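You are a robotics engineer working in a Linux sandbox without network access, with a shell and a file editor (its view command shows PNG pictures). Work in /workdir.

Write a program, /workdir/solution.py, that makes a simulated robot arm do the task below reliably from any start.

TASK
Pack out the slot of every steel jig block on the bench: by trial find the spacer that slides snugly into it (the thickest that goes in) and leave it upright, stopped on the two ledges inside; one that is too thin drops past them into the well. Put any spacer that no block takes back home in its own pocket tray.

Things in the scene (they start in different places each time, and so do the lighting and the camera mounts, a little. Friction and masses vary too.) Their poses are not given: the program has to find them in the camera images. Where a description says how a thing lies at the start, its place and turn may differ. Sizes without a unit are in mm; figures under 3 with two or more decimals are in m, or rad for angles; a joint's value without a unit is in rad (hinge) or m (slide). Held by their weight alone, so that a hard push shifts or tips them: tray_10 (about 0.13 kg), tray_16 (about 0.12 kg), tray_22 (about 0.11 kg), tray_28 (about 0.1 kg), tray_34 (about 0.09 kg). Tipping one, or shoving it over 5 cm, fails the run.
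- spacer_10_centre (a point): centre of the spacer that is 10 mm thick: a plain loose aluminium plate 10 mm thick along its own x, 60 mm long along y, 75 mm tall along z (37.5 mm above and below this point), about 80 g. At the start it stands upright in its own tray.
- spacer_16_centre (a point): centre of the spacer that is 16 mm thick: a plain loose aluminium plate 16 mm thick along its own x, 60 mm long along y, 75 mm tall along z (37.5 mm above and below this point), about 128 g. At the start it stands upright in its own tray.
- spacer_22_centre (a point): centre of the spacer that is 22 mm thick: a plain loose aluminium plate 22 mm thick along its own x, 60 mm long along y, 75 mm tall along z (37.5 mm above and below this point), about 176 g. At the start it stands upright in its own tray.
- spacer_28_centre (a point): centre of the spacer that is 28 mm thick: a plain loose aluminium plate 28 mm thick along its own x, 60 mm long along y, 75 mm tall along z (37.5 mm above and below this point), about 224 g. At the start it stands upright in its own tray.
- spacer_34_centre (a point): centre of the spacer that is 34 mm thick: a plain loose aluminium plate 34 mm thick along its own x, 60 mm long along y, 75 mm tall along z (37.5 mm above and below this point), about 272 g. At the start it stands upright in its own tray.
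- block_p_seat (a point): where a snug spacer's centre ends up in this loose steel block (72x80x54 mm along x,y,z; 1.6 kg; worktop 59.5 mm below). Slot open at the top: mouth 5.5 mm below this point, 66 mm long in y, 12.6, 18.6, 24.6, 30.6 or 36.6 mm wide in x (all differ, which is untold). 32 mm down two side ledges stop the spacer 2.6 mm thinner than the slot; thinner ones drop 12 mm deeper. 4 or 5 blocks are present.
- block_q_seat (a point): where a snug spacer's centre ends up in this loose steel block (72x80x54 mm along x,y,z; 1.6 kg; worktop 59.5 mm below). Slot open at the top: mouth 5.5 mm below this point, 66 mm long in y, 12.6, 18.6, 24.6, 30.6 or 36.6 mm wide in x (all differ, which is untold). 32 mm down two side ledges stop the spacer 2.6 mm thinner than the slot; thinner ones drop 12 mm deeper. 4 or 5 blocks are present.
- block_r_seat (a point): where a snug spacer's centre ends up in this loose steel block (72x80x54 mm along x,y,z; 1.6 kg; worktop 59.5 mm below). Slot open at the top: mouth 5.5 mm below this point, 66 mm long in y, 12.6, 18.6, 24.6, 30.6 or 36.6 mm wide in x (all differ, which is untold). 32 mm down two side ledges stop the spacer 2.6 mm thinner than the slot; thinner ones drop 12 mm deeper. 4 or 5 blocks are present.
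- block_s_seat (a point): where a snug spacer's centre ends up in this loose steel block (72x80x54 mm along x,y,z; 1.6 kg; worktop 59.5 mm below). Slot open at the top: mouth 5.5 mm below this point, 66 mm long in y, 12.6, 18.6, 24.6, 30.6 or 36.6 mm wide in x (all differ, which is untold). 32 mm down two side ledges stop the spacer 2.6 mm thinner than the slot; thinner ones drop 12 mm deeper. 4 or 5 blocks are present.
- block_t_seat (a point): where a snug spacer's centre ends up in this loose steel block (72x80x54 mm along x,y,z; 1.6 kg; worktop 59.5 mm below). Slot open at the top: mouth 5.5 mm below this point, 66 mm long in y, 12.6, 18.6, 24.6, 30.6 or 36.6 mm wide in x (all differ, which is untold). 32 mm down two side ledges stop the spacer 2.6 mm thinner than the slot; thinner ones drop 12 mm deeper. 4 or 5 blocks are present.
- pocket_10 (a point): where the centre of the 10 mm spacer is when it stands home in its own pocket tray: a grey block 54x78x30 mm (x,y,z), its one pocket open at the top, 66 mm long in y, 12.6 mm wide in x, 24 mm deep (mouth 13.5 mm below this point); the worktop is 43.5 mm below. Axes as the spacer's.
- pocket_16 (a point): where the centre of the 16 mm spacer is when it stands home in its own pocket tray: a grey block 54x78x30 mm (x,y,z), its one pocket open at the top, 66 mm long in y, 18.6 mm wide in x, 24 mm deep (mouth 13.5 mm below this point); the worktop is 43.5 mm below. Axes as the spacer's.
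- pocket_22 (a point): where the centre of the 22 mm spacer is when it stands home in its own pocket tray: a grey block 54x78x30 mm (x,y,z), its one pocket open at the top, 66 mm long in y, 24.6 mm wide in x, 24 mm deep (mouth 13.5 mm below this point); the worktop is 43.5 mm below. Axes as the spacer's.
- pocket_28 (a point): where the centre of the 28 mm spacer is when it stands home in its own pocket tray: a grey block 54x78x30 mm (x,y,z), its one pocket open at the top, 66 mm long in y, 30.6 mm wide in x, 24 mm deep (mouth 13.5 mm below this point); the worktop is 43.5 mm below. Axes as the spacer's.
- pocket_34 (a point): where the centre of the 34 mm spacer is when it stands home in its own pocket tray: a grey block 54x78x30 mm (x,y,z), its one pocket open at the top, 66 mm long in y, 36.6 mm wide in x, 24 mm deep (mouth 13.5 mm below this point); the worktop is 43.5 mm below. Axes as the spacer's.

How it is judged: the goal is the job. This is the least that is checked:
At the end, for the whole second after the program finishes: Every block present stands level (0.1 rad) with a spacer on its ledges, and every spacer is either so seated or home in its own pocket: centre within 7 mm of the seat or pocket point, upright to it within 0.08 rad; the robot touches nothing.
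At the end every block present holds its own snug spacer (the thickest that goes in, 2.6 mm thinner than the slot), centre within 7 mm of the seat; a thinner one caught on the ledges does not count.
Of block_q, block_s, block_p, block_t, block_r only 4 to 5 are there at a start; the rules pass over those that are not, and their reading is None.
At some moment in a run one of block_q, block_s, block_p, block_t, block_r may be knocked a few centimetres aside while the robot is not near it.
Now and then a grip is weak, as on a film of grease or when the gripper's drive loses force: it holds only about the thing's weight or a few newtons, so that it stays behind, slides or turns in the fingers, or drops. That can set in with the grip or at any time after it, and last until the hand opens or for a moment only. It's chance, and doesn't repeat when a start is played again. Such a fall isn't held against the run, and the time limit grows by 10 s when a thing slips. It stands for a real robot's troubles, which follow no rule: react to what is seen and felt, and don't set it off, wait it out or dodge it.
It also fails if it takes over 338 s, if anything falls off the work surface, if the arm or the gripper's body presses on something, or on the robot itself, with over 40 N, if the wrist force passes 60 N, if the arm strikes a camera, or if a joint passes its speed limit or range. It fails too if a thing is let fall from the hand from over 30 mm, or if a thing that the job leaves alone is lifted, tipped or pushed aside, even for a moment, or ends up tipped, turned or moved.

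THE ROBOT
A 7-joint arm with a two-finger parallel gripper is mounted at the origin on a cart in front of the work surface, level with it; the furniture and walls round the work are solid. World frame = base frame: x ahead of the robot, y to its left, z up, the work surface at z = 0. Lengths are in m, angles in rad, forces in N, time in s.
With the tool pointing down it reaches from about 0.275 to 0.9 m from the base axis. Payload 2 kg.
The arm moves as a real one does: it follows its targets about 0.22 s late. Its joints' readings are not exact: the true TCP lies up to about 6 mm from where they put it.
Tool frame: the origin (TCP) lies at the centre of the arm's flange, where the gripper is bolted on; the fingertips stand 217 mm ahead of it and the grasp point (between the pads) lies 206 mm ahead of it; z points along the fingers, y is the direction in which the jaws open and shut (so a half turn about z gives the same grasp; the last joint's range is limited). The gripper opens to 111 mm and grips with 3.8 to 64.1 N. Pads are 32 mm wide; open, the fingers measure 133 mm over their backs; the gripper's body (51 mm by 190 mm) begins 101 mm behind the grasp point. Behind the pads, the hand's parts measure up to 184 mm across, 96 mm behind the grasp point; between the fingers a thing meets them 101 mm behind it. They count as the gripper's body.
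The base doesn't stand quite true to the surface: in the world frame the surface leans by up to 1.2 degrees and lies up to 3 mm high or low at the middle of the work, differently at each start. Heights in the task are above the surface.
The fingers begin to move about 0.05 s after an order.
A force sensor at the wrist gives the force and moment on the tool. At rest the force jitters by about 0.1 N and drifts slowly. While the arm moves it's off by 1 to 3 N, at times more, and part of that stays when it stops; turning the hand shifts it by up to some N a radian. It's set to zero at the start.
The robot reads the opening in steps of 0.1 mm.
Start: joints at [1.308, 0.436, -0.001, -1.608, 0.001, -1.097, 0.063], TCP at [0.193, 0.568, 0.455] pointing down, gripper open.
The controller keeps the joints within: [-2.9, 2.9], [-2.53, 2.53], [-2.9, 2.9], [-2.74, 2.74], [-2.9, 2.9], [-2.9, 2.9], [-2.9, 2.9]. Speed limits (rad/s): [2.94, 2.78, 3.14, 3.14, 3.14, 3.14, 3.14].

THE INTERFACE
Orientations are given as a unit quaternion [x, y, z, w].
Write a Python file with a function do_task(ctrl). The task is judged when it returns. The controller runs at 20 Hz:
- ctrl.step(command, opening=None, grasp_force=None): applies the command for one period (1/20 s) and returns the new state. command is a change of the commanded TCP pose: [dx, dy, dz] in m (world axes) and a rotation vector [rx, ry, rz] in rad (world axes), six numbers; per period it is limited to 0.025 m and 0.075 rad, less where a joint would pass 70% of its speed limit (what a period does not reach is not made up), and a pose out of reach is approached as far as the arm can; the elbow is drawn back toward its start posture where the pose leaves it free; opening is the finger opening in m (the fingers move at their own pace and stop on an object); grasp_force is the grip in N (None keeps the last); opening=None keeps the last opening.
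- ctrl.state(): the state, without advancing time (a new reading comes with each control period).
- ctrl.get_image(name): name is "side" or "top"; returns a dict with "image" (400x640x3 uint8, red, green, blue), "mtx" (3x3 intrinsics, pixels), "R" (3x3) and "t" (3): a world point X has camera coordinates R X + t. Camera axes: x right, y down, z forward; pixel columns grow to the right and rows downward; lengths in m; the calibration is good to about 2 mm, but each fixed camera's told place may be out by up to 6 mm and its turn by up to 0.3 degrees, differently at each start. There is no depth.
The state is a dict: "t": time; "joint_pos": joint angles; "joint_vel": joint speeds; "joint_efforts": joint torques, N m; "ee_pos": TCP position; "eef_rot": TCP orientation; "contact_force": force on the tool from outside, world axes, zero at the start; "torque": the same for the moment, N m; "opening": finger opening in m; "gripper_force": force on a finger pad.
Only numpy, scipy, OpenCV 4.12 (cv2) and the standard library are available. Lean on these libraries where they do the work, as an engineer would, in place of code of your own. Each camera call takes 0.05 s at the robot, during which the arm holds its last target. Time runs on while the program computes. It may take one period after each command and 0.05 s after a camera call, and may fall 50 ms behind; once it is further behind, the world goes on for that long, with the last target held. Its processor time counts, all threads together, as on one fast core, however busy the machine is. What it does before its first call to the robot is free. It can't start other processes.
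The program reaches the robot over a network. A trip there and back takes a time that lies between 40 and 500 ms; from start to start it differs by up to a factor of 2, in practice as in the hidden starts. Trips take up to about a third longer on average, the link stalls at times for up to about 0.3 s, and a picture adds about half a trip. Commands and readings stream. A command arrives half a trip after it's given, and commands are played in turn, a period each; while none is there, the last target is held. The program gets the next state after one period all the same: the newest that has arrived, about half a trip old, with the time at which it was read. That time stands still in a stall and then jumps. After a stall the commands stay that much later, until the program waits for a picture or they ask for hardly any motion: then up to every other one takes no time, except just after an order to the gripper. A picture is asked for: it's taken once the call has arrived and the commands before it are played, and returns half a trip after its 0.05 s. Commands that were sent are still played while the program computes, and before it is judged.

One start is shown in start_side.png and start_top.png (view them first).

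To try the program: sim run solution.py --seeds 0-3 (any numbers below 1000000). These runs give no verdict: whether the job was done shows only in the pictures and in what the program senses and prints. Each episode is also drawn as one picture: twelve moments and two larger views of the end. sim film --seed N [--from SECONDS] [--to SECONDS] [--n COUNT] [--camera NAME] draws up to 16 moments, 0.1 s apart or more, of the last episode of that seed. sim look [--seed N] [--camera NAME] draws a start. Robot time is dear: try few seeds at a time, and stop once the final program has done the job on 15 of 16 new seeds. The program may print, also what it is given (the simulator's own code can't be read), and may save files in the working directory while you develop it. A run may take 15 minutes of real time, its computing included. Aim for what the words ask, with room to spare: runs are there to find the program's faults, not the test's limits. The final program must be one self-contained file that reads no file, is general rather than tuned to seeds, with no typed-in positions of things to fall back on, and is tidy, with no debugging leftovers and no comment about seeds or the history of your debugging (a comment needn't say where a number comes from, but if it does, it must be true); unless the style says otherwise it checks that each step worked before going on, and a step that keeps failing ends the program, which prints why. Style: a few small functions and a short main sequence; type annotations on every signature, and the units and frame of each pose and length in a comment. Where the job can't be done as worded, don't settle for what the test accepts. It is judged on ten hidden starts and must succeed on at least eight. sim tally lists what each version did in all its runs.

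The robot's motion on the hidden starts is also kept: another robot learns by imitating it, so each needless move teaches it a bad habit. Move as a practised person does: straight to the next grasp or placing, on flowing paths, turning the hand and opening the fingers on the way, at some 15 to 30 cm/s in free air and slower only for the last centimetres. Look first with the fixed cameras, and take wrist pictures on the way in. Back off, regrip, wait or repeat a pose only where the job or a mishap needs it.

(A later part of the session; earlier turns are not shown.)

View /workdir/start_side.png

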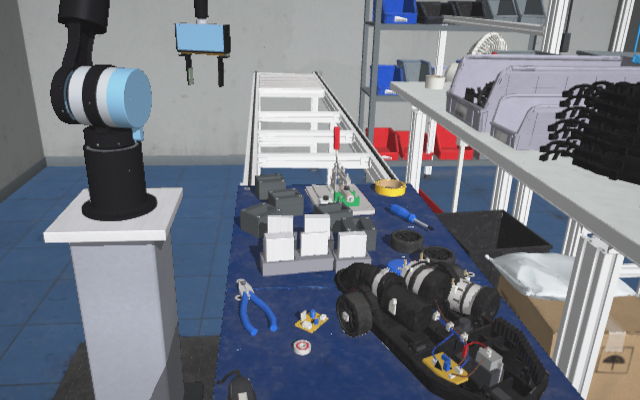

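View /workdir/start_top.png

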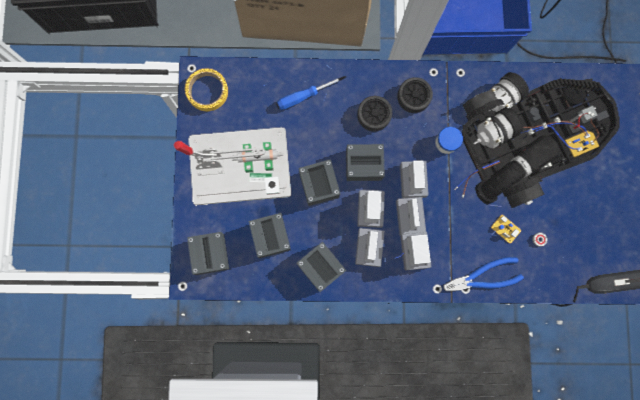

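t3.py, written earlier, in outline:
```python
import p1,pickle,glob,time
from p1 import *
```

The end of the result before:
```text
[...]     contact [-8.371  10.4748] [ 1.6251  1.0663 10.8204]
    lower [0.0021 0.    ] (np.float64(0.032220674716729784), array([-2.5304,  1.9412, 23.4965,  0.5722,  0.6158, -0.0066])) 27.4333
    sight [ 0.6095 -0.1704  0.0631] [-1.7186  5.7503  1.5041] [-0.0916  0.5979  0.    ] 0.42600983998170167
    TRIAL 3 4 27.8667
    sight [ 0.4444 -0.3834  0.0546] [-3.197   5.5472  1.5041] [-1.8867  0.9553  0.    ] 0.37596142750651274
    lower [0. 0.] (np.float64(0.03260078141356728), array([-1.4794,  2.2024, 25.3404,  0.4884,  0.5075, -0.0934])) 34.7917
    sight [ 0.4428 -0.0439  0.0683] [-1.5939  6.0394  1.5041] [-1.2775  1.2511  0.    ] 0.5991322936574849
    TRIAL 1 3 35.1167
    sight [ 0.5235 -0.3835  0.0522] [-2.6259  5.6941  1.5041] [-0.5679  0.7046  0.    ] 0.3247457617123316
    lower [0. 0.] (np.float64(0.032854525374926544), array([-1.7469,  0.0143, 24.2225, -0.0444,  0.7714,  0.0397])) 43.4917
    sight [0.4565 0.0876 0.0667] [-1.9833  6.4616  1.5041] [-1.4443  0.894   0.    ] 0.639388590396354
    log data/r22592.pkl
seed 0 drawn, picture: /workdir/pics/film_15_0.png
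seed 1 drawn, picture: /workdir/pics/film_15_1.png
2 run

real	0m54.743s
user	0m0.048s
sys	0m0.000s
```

```bash
cd /workdir; cat p1.py p2.py > lib.py; cat > t6.py <<'E'
from lib import *
import pickle,sys
from t3 import overlay
np.set_printoptions(linewidth=200,suppress=True,precision=2)
class C:
    def __init__(s,p): s.p=list(p)
    def get_image(s,n): return s.p.pop(0)[1]
def rd(s):
    R=Rotation.from_quat(s['eef_rot']).as_matrix(); return R,s['ee_pos']+.206*R[:,2]
for f in sys.argv[1:]:
    log,pics=pickle.load(open(f,'rb')); sc=survey(C(pics))
    side=View(pics[2][1]); side.eye=sc.side_eye; top=View(pics[3][1]); s=pics[3][2]; R,p=rd(s)
    d=np.r_[fit_edges([top],lambda x:hand_boxes(R,p+[*x,0.003],s['opening']),[.007]*2)[0],.003]
    H=lambda x:hand_boxes(R,p+d+[x[0],0,x[1]],s['opening'])
    print('top',d*1e3,'side fingers',fit_edges([side],lambda x:H(x)[2::2],[.003,.003],H([0,0])[:1]),'body',fit_edges([side],lambda x:[H(x)[i] for i in(0,1,3)],[.003,.003]))
    s0=View(pics[1][1]);s0.eye=sc.side_eye
    for b in sc.blocks+sc.spacers: print(b.centre*1e3,b.axes[:,0],fit_edges([s0],lambda x:[b.moved(np.r_[x[0],0,x[1]])],[.002,.002],sc.boxes(),False)[0]*1e3)
    cmd=np.cumsum([l['cmd'][:3] for l in log],0)+pics[0][2]['ee_pos']
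    for i,l in enumerate(log):
        if l['contact_force'][2]>9 and log[i-1]['contact_force'][2]<=9:
            print('contact',l['t'])
            for j in range(i-18,i+1,3): print('   ',(log[j]['ee_pos']-cmd[j])*1e3,rd(log[j])[1]*1e3,rd(log[j])[0][:,2]*1e3,log[j]['contact_force'],log[j]['opening']*1e3)
E
python3 t6.py data/r22428.pkl data/r22592.pkl
```

```text
plane [-0.    0.01  0.  ] widths [0.03 0.04 0.01 0.02]
top [ 4.58 -0.12  3.  ] side fingers (array([0., 0.]), np.float64(0.5368385092445125)) body (array([0., 0.]), np.float64(0.6792217624416852))
[ 655.44 -275.94   26.16] [-0.95 -0.31 -0.  ] [-0.87  0.41]
[450.99  93.19  30.81] [-0.98 -0.18  0.  ] [-0.83  0.82]
[437.81 -32.26  29.44] [-0.95 -0.3  -0.  ] [-0.93  0.94]
[ 631.79 -152.04   27.6 ] [-0.99 -0.12  0.  ] [-0.93  0.46]
[ 566.51 -374.82   41.78] [0.09 1.   0.01] [ 0.78 -0.36]
[ 402.24 -371.29   42.24] [0.06 1.   0.01] [ 1.11 -0.28]
[ 484.46 -371.75   42.03] [0.03 1.   0.01] [ 0.39 -0.36]
[ 438.68 -163.24   44.48] [0.11 0.99 0.01] [-0.09 -0.13]
[ 525.35 -170.16   44.17] [0.04 1.   0.01] [-0.64 -0.52]
contact 9.5833
    [0.18 0.14 3.27] [ 651.38 -277.39  101.25] [  -2.04   10.15 -999.95] [ 0.11 -1.54 -2.78] 27.93
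    [0.12 0.16 3.88] [ 651.26 -277.3    99.49] [  -2.35   10.34 -999.94] [ 0.07 -1.33 -2.9 ] 27.93
    [ 0.17  0.08 13.45] [ 651.25 -277.26   98.17] [  -2.44   10.37 -999.94] [-0.12 -1.71 -2.41] 27.93
    [ 0.27 -0.08 21.6 ] [ 651.86 -277.47   94.31] [   0.14    9.44 -999.96] [-0.49 -1.73 -1.87] 27.93
    [ 0.21 -0.05 16.47] [ 651.73 -277.38   85.09] [  -0.13    9.51 -999.95] [ 0.21 -1.44 -2.13] 27.93
    [0.04 0.3  5.73] [ 650.86 -276.73   73.68] [  -3.54   10.93 -999.93] [-0.05 -1.35 -2.87] 27.93
    [0.13 0.16 2.58] [ 650.84 -276.89   69.5 ] [  -4.06   10.77 -999.93] [-0.88  0.86 12.49] 27.93
contact 15.85
    [ 3.6  -7.97 44.3 ] [452.05  84.17 169.39] [   5.45   14.16 -999.88] [-0.55 -0.71 -1.41] 33.957
    [ 1.36 -1.26 34.77] [449.49  90.59 147.81] [   3.91   12.72 -999.91] [-0.26 -0.84 -1.74] 33.957
    [ 0.74  0.16 18.26] [448.13  91.67 129.14] [   0.33   11.11 -999.94] [ 0.33 -1.09 -3.1 ] 33.957
    [0.49 0.06 8.08] [447.37  91.42 116.46] [  -2.15   10.25 -999.95] [ 0.09 -1.87 -2.65] 33.957
    [ 0.46 -0.09  5.55] [447.64  91.43 112.68] [  -0.67   10.92 -999.94] [-0.07 -1.9  -2.33] 33.957
    [0.29 0.16 3.13] [447.47  91.77 110.04] [  -0.68   11.38 -999.94] [ 0.4  -1.47 -2.42] 33.957
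    [0.26 0.31 3.14] [447.11  91.91 108.38] [  -2.26   11.24 -999.93] [-3.97  0.18 17.48] 33.957
contact 16.7417
    [0.26 0.31 3.14] [447.11  91.91 108.38] [  -2.26   11.24 -999.93] [-3.97  0.18 17.48] 33.957
    [0.5  0.31 0.05] [447.32  91.84 108.29] [  -2.4    11.02 -999.94] [-4.86 -0.68 21.42] 33.957
    [ 2.06  0.51 -3.05] [447.54  91.74 108.02] [  -2.16   10.92 -999.94] [-5.24 -0.79 23.52] 34.10399999999999
    [ 2.3   0.67 -0.9 ] [447.2   91.76 108.71] [  -1.71   10.76 -999.94] [ 0.14 -1.56 -2.44] 34.10399999999999
    [1.16 0.45 3.69] [445.78  91.48 109.78] [  -3.05   10.35 -999.94] [-0.51 -1.7  -2.09] 34.10399999999999
    [0.13 0.29 3.36] [445.02  91.47 109.23] [  -1.74   11.02 -999.94] [ 0.12 -1.42 -2.16] 34.10399999999999
    [0.24 0.16 3.15] [445.02  91.26 107.77] [  -2.26   10.56 -999.94] [-2.88 -0.5  17.34] 34.10399999999999
contact 18.7833
    [0.13 0.13 3.41] [442.78  90.84 105.85] [  -2.55   10.35 -999.94] [-0.09 -1.22 -2.3 ] 34.251
    [0.16 0.19 4.27] [442.89  90.95 104.6 ] [  -2.12   10.49 -999.94] [ 0.14 -1.37 -1.97] 34.251
    [ 0.15  0.08 13.53] [442.75  90.93 103.08] [  -2.61   10.33 -999.94] [-0.08 -1.63 -2.43] 34.251
    [ 0.34 -0.02 22.67] [443.25  90.98 100.26] [  -0.96   10.39 -999.95] [ 0.18 -1.63 -1.51] 34.251
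    [ 0.35  0.04 18.35] [443.22  91.01  91.91] [  -1.11   10.09 -999.95] [ 0.08 -1.4  -1.92] 34.251
    [0.08 0.08 7.2 ] [442.25  90.93  80.09] [  -4.45    9.43 -999.95] [-0.23 -1.16 -3.05] 34.251
    [0.74 0.11 3.03] [443.25  90.99  75.52] [  -2.87    9.52 -999.95] [-1.55  0.48 23.72] 33.957
contact 22.6667
    [ 3.52 30.71 39.22] [ 399.85 -341.82  129.53] [   2.64    6.38 -999.98] [-0.13 -1.54  1.09] 39.984
    [-0.12  7.33 47.38] [ 396.09 -365.19  114.33] [   2.07    6.43 -999.98] [ 0.59 -1.18  0.68] 39.984
    [ 0.84  1.74 35.99] [ 397.08 -370.37   91.67] [   2.2     8.4  -999.96] [ 1.05 -0.48 -0.08] 39.984
    [ 0.56  0.8  15.76] [ 395.98 -370.7    69.62] [  -1.8    11.4  -999.93] [ 0.71 -1.15 -0.66] 39.984
    [0.46 0.68 4.28] [ 395.57 -370.76   58.15] [  -3.27   11.63 -999.93] [ 0.48 -0.52 -0.21] 39.984
    [0.48 0.54 2.41] [ 395.88 -371.09   56.27] [  -1.92   10.74 -999.94] [ 0.64 -0.55 -0.28] 39.984
    [-0.01  0.46  1.34] [ 395.52 -371.23   55.39] [  -1.23   10.43 -999.94] [-0.58  1.92 10.01] 16.023
contact 26.3667
    [-0.38 -0.06 12.16] [ 624.39 -152.34  116.13] [  -3.58   11.45 -999.93] [ 0.11 -1.26 -2.23] 16.023
    [-0.12 -0.53  6.63] [ 624.87 -152.99  110.39] [  -2.47   10.6  -999.94] [ 0.16 -1.67 -1.62] 16.023
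    [ 0.14 -0.2   4.07] [ 625.51 -152.74  107.79] [  -0.68   10.18 -999.95] [ 0.04 -1.33 -0.9 ] 16.023
    [ 0.13 -0.13  3.94] [ 625.48 -152.66  107.47] [  -0.8    10.23 -999.95] [-0.02 -1.22 -1.16] 16.023
    [0.38 0.17 2.1 ] [ 625.33 -152.33  104.31] [  -2.7    10.28 -999.94] [-0.4  -0.41  6.46] 16.023
    [0.63 0.17 3.64] [ 625.5  -152.33  104.13] [  -3.06   10.19 -999.94] [-1.11  0.2   8.39] 16.023
    [0.61 0.2  3.92] [ 625.52 -152.31  104.11] [  -2.87   10.17 -999.94] [-1.25  0.2   9.21] 16.023
contact 26.6667
    [ 0.14 -0.2   4.07] [ 625.51 -152.74  107.79] [  -0.68   10.18 -999.95] [ 0.04 -1.33 -0.9 ] 16.023
    [ 0.13 -0.13  3.94] [ 625.48 -152.66  107.47] [  -0.8    10.23 -999.95] [-0.02 -1.22 -1.16] 16.023
    [0.38 0.17 2.1 ] [ 625.33 -152.33  104.31] [  -2.7    10.28 -999.94] [-0.4  -0.41  6.46] 16.023
    [0.63 0.17 3.64] [ 625.5  -152.33  104.13] [  -3.06   10.19 -999.94] [-1.11  0.2   8.39] 16.023
    [0.61 0.2  3.92] [ 625.52 -152.31  104.11] [  -2.87   10.17 -999.94] [-1.25  0.2   9.21] 16.023
    [0.83 0.27 0.03] [ 626.03 -152.27  103.21] [  -1.45   10.06 -999.95] [-0.62  0.67  8.67] 16.023
    [ 2.4   0.07 -4.6 ] [ 626.17 -151.98  101.96] [  -1.2    10.41 -999.95] [-0.5   1.21  9.15] 16.023
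contact 27.4583
    [ 1.    0.3  -2.13] [ 626.09 -152.18  102.84] [  -1.26   10.18 -999.95] [-0.48  0.82  8.67] 16.023
    [ 2.96 -0.05 -4.94] [ 626.17 -151.91  101.67] [  -1.29   10.53 -999.94] [-0.54  1.24  9.14] 16.023
    [ 3.14 -0.02 -5.24] [ 626.12 -151.83  101.37] [  -1.65   10.58 -999.94] [-0.01 -0.4   2.64] 16.023
    [ 2.94 -0.15 -1.22] [ 625.89 -152.02  101.63] [  -1.77   10.25 -999.95] [ 0.2  -1.54 -1.79] 16.023
    [ 0.91 -0.12  7.68] [ 623.9  -151.96  106.18] [  -1.55   10.16 -999.95] [ 0.55 -1.41 -1.3 ] 16.023
    [0.14 0.12 8.26] [ 622.86 -151.68  106.75] [  -2.83   10.36 -999.94] [ 0.29 -1.29 -1.54] 16.023
    [ 0.11 -0.05  7.01] [ 623.03 -151.99  105.5 ] [  -1.87    9.66 -999.95] [-1.75 -2.32 10.43] 16.023
contact 27.75
    [ 3.14 -0.02 -5.24] [ 626.12 -151.83  101.37] [  -1.65   10.58 -999.94] [-0.01 -0.4   2.64] 16.023
    [ 2.94 -0.15 -1.22] [ 625.89 -152.02  101.63] [  -1.77   10.25 -999.95] [ 0.2  -1.54 -1.79] 16.023
    [ 0.91 -0.12  7.68] [ 623.9  -151.96  106.18] [  -1.55   10.16 -999.95] [ 0.55 -1.41 -1.3 ] 16.023
    [0.14 0.12 8.26] [ 622.86 -151.68  106.75] [  -2.83   10.36 -999.94] [ 0.29 -1.29 -1.54] 16.023
    [ 0.11 -0.05  7.01] [ 623.03 -151.99  105.5 ] [  -1.87    9.66 -999.95] [-1.75 -2.32 10.43] 16.023
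    [ 0.63 -0.14  0.4 ] [ 624.26 -152.18  101.89] [   1.57    9.27 -999.96] [0.78 0.13 7.54] 16.023
    [-0.2  -0.22 -5.47] [ 624.17 -150.79  100.57] [  -0.18   11.04 -999.94] [0.3  1.49 9.06] 16.023
contact 28.7167
    [-0.94 -0.89 -6.56] [ 624.21 -150.63  100.35] [  -0.24   11.15 -999.94] [0.42 1.8  9.36] 16.023
    [-1.89 -1.93 -8.01] [ 624.23 -150.54  100.  ] [  -0.77   11.26 -999.94] [0.13 1.14 6.89] 16.023
    [-2.09 -2.19 -2.84] [ 623.97 -150.94  101.42] [  -1.03   10.6  -999.94] [ 3.89 -1.2  -1.61] 16.023
    [-1.81 -1.37  8.9 ] [ 623.56 -150.    105.41] [  -4.31   10.74 -999.93] [ 0.57 -1.32 -1.55] 16.023
    [-0.98 -0.27 10.71] [ 624.25 -148.93  107.22] [  -5.01   10.58 -999.93] [ 0.19 -1.57 -1.09] 16.023
    [-0.93 -0.2  10.74] [ 624.32 -148.86  107.25] [  -4.9    10.59 -999.93] [-0.01 -1.39 -0.94] 16.023
    [0.23 0.19 2.76] [ 626.01 -148.48   99.27] [  -2.35   10.58 -999.94] [-0.44  2.02  9.  ] 16.023
contact 28.8583
    [-1.89 -1.93 -8.01] [ 624.23 -150.54  100.  ] [  -0.77   11.26 -999.94] [0.13 1.14 6.89] 16.023
    [-2.09 -2.19 -2.84] [ 623.97 -150.94  101.42] [  -1.03   10.6  -999.94] [ 3.89 -1.2  -1.61] 16.023
    [-1.81 -1.37  8.9 ] [ 623.56 -150.    105.41] [  -4.31   10.74 -999.93] [ 0.57 -1.32 -1.55] 16.023
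    [-0.98 -0.27 10.71] [ 624.25 -148.93  107.22] [  -5.01   10.58 -999.93] [ 0.19 -1.57 -1.09] 16.023
    [-0.93 -0.2  10.74] [ 624.32 -148.86  107.25] [  -4.9    10.59 -999.93] [-0.01 -1.39 -0.94] 16.023
    [0.23 0.19 2.76] [ 626.01 -148.48   99.27] [  -2.35   10.58 -999.94] [-0.44  2.02  9.  ] 16.023
    [0.51 0.75 2.31] [ 626.06 -147.75   98.09] [  -3.41   11.36 -999.93] [-2.1   2.24  9.02] 16.023
plane [-0.02  0.    0.  ] widths [0.03 0.03 0.02 0.04 0.01]
top [-3.1   6.39  3.  ] side fingers (array([ 0., -0.]), np.float64(0.5813534388147775)) body (array([-0., -0.]), np.float64(0.6971429227703871))
[ 657.32 -270.14   18.34] [-0.99  0.12  0.02] [0.05 0.08]
[455.24  93.22  22.59] [-0.99 -0.15  0.02] [-0.33 -0.18]
[ 464.28 -156.82   21.88] [-0.98 -0.19  0.02] [-0.14  0.04]
[442.33 -38.87  22.51] [-0.93  0.35  0.02] [-0.02 -0.13]
[ 607.35 -166.26   19.42] [-0.13  0.99  0.  ] [ 0.77 -0.06]
[ 536.15 -292.6    36.85] [-0.09  1.    0.  ] [-0.23 -0.44]
[ 409.01 -266.27   39.07] [-0.04  1.    0.  ] [ 0.54 -0.11]
[ 602.   -378.41   35.54] [0.05 1.   0.  ] [ 0.54 -0.4 ]
[ 521.04 -378.47   36.92] [-0.04  1.    0.  ] [ 0.32 -0.26]
[ 442.23 -378.74   38.26] [-0.  1.  0.] [-0.39  0.15]
contact 9.2417
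    [-2.76 -5.77 44.  ] [ 467.09 -169.1   166.6 ] [ -11.49    1.58 -999.93] [-0.76  1.65 -0.48] 16.023
    [-0.26 -1.49 41.62] [ 469.72 -165.1   149.31] [ -10.9     0.24 -999.94] [-0.31  1.15 -1.32] 16.023
    [ 0.35  0.   24.06] [ 469.67 -163.42  128.07] [ -14.13    1.13 -999.9 ] [-0.87  1.21 -1.41] 16.023
    [ 0.11 -0.3  10.27] [ 468.84 -163.43  111.71] [ -16.73    2.52 -999.86] [-0.6   0.78 -1.89] 16.023
    [ 0.09 -0.42  5.84] [ 468.9  -163.58  106.02] [ -16.3     2.4  -999.86] [-1.08  0.72 -1.32] 16.023
    [ 0.2  -0.11  2.86] [ 469.1  -163.31  102.82] [ -15.81    2.16 -999.87] [-0.71  0.63 -1.31] 16.023
    [ 0.29 -0.06  2.6 ] [ 468.75 -163.25  100.59] [ -17.79    2.19 -999.84] [-1.6   2.5  13.53] 16.023
contact 11.0417
    [ 0.06 -0.03  2.66] [ 466.53 -163.57   99.23] [ -17.31    2.4  -999.85] [-0.53  0.54 -0.92] 16.023
    [ 0.1  -0.07  2.78] [ 466.38 -163.64   97.69] [ -18.06    2.26 -999.83] [-0.36  0.55 -1.08] 16.023
    [ 0.24 -0.01 10.05] [ 466.43 -163.56   96.23] [ -17.8     2.25 -999.84] [-0.64  0.74 -0.76] 16.023
    [ 0.47 -0.06 20.06] [ 466.98 -163.67   94.23] [ -15.27    1.86 -999.88] [-0.46  0.81 -0.85] 16.023
    [ 0.57 -0.02 19.35] [ 467.23 -163.65   86.39] [ -13.94    1.67 -999.9 ] [-0.59  0.82 -0.89] 16.023
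    [ 0.14 -0.02  8.53] [ 465.96 -163.5    74.4 ] [ -17.92    2.39 -999.84] [-0.74  0.91 -1.68] 16.023
    [ 0.11 -0.21  2.66] [ 465.48 -163.6    68.22] [ -20.09    2.83 -999.79] [-2.47  3.41 21.79] 16.023
contact 17.7
    [ 0.18 -0.78 33.42] [ 662.79 -277.16  135.57] [ -12.24    1.42 -999.92] [ 0.25  0.44 -1.76] 21.903
    [-0.15 -0.63 13.77] [ 661.14 -276.97  115.18] [ -18.62    1.64 -999.83] [ 0.33  0.1  -2.1 ] 21.903
    [ 0.05 -0.07  5.83] [ 661.24 -276.18  104.07] [ -18.88    2.76 -999.82] [ 0.2   0.37 -2.32] 21.903
    [-0.23  0.12  4.33] [ 661.27 -276.16  101.87] [ -17.29    1.88 -999.85] [ 0.04  0.38 -1.81] 21.903
    [-0.06 -0.04  2.6 ] [ 661.61 -276.35   99.59] [ -16.43    1.73 -999.86] [ 0.23 -0.03 -2.04] 21.903
    [ 0.11 -0.18  3.38] [ 661.66 -276.49   98.57] [ -16.84    1.72 -999.86] [-0.47  0.63  4.68] 21.903
    [ 0.45 -0.36  3.74] [ 662.28 -276.84   98.37] [ -15.43    0.91 -999.88] [-1.28  1.21 11.12] 21.903
contact 19.5
    [-0.06  0.04  3.24] [ 659.5  -276.     98.09] [ -16.36    1.76 -999.86] [ 0.07  0.15 -1.73] 21.903
    [-0.09  0.13  2.52] [ 659.28 -275.81   95.9 ] [ -17.2     2.26 -999.85] [ 0.14 -0.02 -1.95] 21.903
    [ 0.18  0.   10.38] [ 659.41 -275.91   94.88] [ -17.11    2.29 -999.85] [ 0.28 -0.08 -1.65] 21.903
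    [ 0.47 -0.12 20.85] [ 659.69 -276.08   93.34] [ -16.15    1.88 -999.87] [ 0.09  0.16 -1.7 ] 21.903
    [ 0.76 -0.39 22.29] [ 659.95 -276.42   87.24] [ -15.67    1.47 -999.88] [-1.14  0.05 -1.24] 21.903
    [ 0.56 -0.18 11.18] [ 659.61 -276.06   74.86] [ -16.24    2.22 -999.87] [ 0.31  0.2  -2.27] 21.903
    [0.2  0.1  2.97] [ 658.83 -275.6    66.44] [ -18.29    3.06 -999.83] [-0.65  2.36 14.23] 21.903
contact 25.3833
    [-1.12 -2.88 36.8 ] [ 609.79 -175.58  141.38] [ -14.79    1.9  -999.89] [ 0.73  0.71 -0.57] 9.996
    [-0.7  -1.28 16.7 ] [ 609.06 -173.86  118.42] [ -20.38    2.46 -999.79] [-0.85  0.19 -1.97] 9.996
    [-0.34 -0.83  7.02] [ 609.43 -173.4   106.2 ] [ -20.12    2.55 -999.79] [-0.32  0.34 -1.55] 9.996
    [ 0.03 -0.62  5.21] [ 610.47 -173.32  103.12] [ -16.74    1.86 -999.86] [-0.23  0.08 -0.59] 9.996
    [ 0.13 -0.32  3.18] [ 610.84 -173.06  100.88] [ -15.45    1.66 -999.88] [-0.22  0.03 -0.46] 9.996
    [ 0.08 -0.1   2.6 ] [ 610.49 -172.76   98.6 ] [ -16.7     2.02 -999.86] [-0.48  0.22  0.05] 9.996
    [ 0.32 -0.16  3.62] [ 610.73 -172.89   98.31] [ -16.65    1.71 -999.86] [-1.69  1.45  9.89] 9.996
contact 27.4333
    [ 0.06 -0.04  2.94] [ 610.12 -170.6    95.85] [ -16.87    2.09 -999.86] [-0.6  -0.27 -0.85] 9.996
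    [ 0.15 -0.06  6.86] [ 610.14 -170.62   94.58] [ -16.79    2.04 -999.86] [-0.44 -0.02 -0.44] 9.996
    [ 0.37 -0.07 17.55] [ 610.15 -170.61   93.27] [ -16.75    2.04 -999.86] [-0.68 -0.22 -0.19] 9.996
    [ 0.54 -0.11 21.68] [ 610.39 -170.68   87.54] [ -15.67    1.75 -999.88] [-0.49  0.07 -0.42] 9.996
    [ 0.22 -0.02 15.91] [ 609.49 -170.45   79.66] [ -18.24    2.41 -999.83] [-0.47 -0.28 -0.44] 9.996
    [ 0.29 -0.04  8.8 ] [ 609.89 -170.56   72.19] [ -16.63    1.97 -999.86] [-0.69 -0.01 -0.71] 9.996
    [ 0.03 -0.11  2.82] [ 609.16 -170.6    66.11] [ -18.91    2.11 -999.82] [-2.84  2.   22.7 ] 9.996
contact 30.6417
    [18.05 22.67 38.48] [ 461.89 -361.02  127.3 ] [ -16.71    0.61 -999.86] [-0.17 -0.58  0.32] 58.065
    [ 4.92  5.96 50.58] [ 449.29 -378.14  116.37] [ -14.16   -1.34 -999.9 ] [-0.38 -0.57  0.56] 58.065
    [ 0.34  0.64 33.64] [ 443.85 -382.84   88.59] [ -18.32    1.64 -999.83] [-0.18  0.45  0.92] 58.065
    [ 0.43  0.95 14.42] [ 443.48 -382.     67.68] [ -20.54    4.23 -999.78] [ 0.1   0.3  -0.32] 58.065
    [0.48 0.79 3.49] [ 443.82 -382.24   56.74] [ -19.13    3.83 -999.81] [-0.6   0.23 -0.52] 58.065
    [0.43 0.36 1.63] [ 444.41 -382.97   54.88] [ -16.08    2.39 -999.87] [-0.51  0.35 -0.06] 57.623999999999995
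    [0.39 0.01 1.13] [ 444.41 -383.44   54.57] [ -15.86    1.79 -999.87] [-1.65  3.82 14.14] 33.957
contact 34.7917
    [-0.19 -0.03  3.25] [443.64 -44.03 102.12] [ -17.19    2.15 -999.85] [-0.13  0.1  -2.4 ] 33.957
    [ 0.   -0.01  2.93] [443.92 -44.   100.64] [ -16.66    2.18 -999.86] [ 0.03 -0.19 -2.73] 33.957
    [ 0.14 -0.04  9.96] [443.82 -44.    99.06] [ -17.12    2.22 -999.85] [ 0.    0.05 -2.59] 33.957
    [ 0.52 -0.06 19.76] [444.27 -44.    96.86] [ -15.8     2.19 -999.87] [-0.43 -0.33 -2.  ] 33.957
    [ 1.3  -0.07 18.95] [445.38 -43.99  88.73] [ -13.61    2.22 -999.9 ] [ 0.21  0.23 -2.17] 33.957
    [ 0.39 -0.01  8.45] [443.53 -43.88  77.02] [ -18.03    2.46 -999.83] [ 0.04  0.05 -2.37] 33.957
    [ 0.32 -0.06  2.36] [443.22 -43.99  70.73] [ -19.17    2.14 -999.81] [-1.28  1.89 22.23] 33.957
contact 43.4917
    [ 0.16 -0.03  6.61] [457.09  87.45  98.71] [ -17.07    2.23 -999.85] [-0.93  0.99 -1.62] 27.93
    [ 0.34 -0.07 17.21] [457.1   87.45  97.42] [ -16.94    2.3  -999.85] [-0.92  0.87 -1.67] 27.93
    [ 0.51 -0.1  26.38] [456.99  87.39  96.45] [ -17.48    2.02 -999.85] [-1.04  0.53 -2.04] 27.93
    [ 0.57 -0.02 26.81] [457.49  87.66  94.65] [ -15.12    2.95 -999.88] [-1.99  0.44 -0.52] 27.93
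    [ 0.31  0.01 18.8 ] [457.25  87.69  86.27] [ -14.98    2.91 -999.88] [-1.45  1.07 -1.47] 27.93
    [ 0.33 -0.14  7.35] [456.71  87.16  74.76] [ -17.73    1.09 -999.84] [-1.09  0.73 -2.12] 27.93
    [ 0.32 -0.23  2.7 ] [456.35  87.14  69.55] [ -19.4     1.46 -999.81] [-2.84  0.75 22.11] 27.93
```

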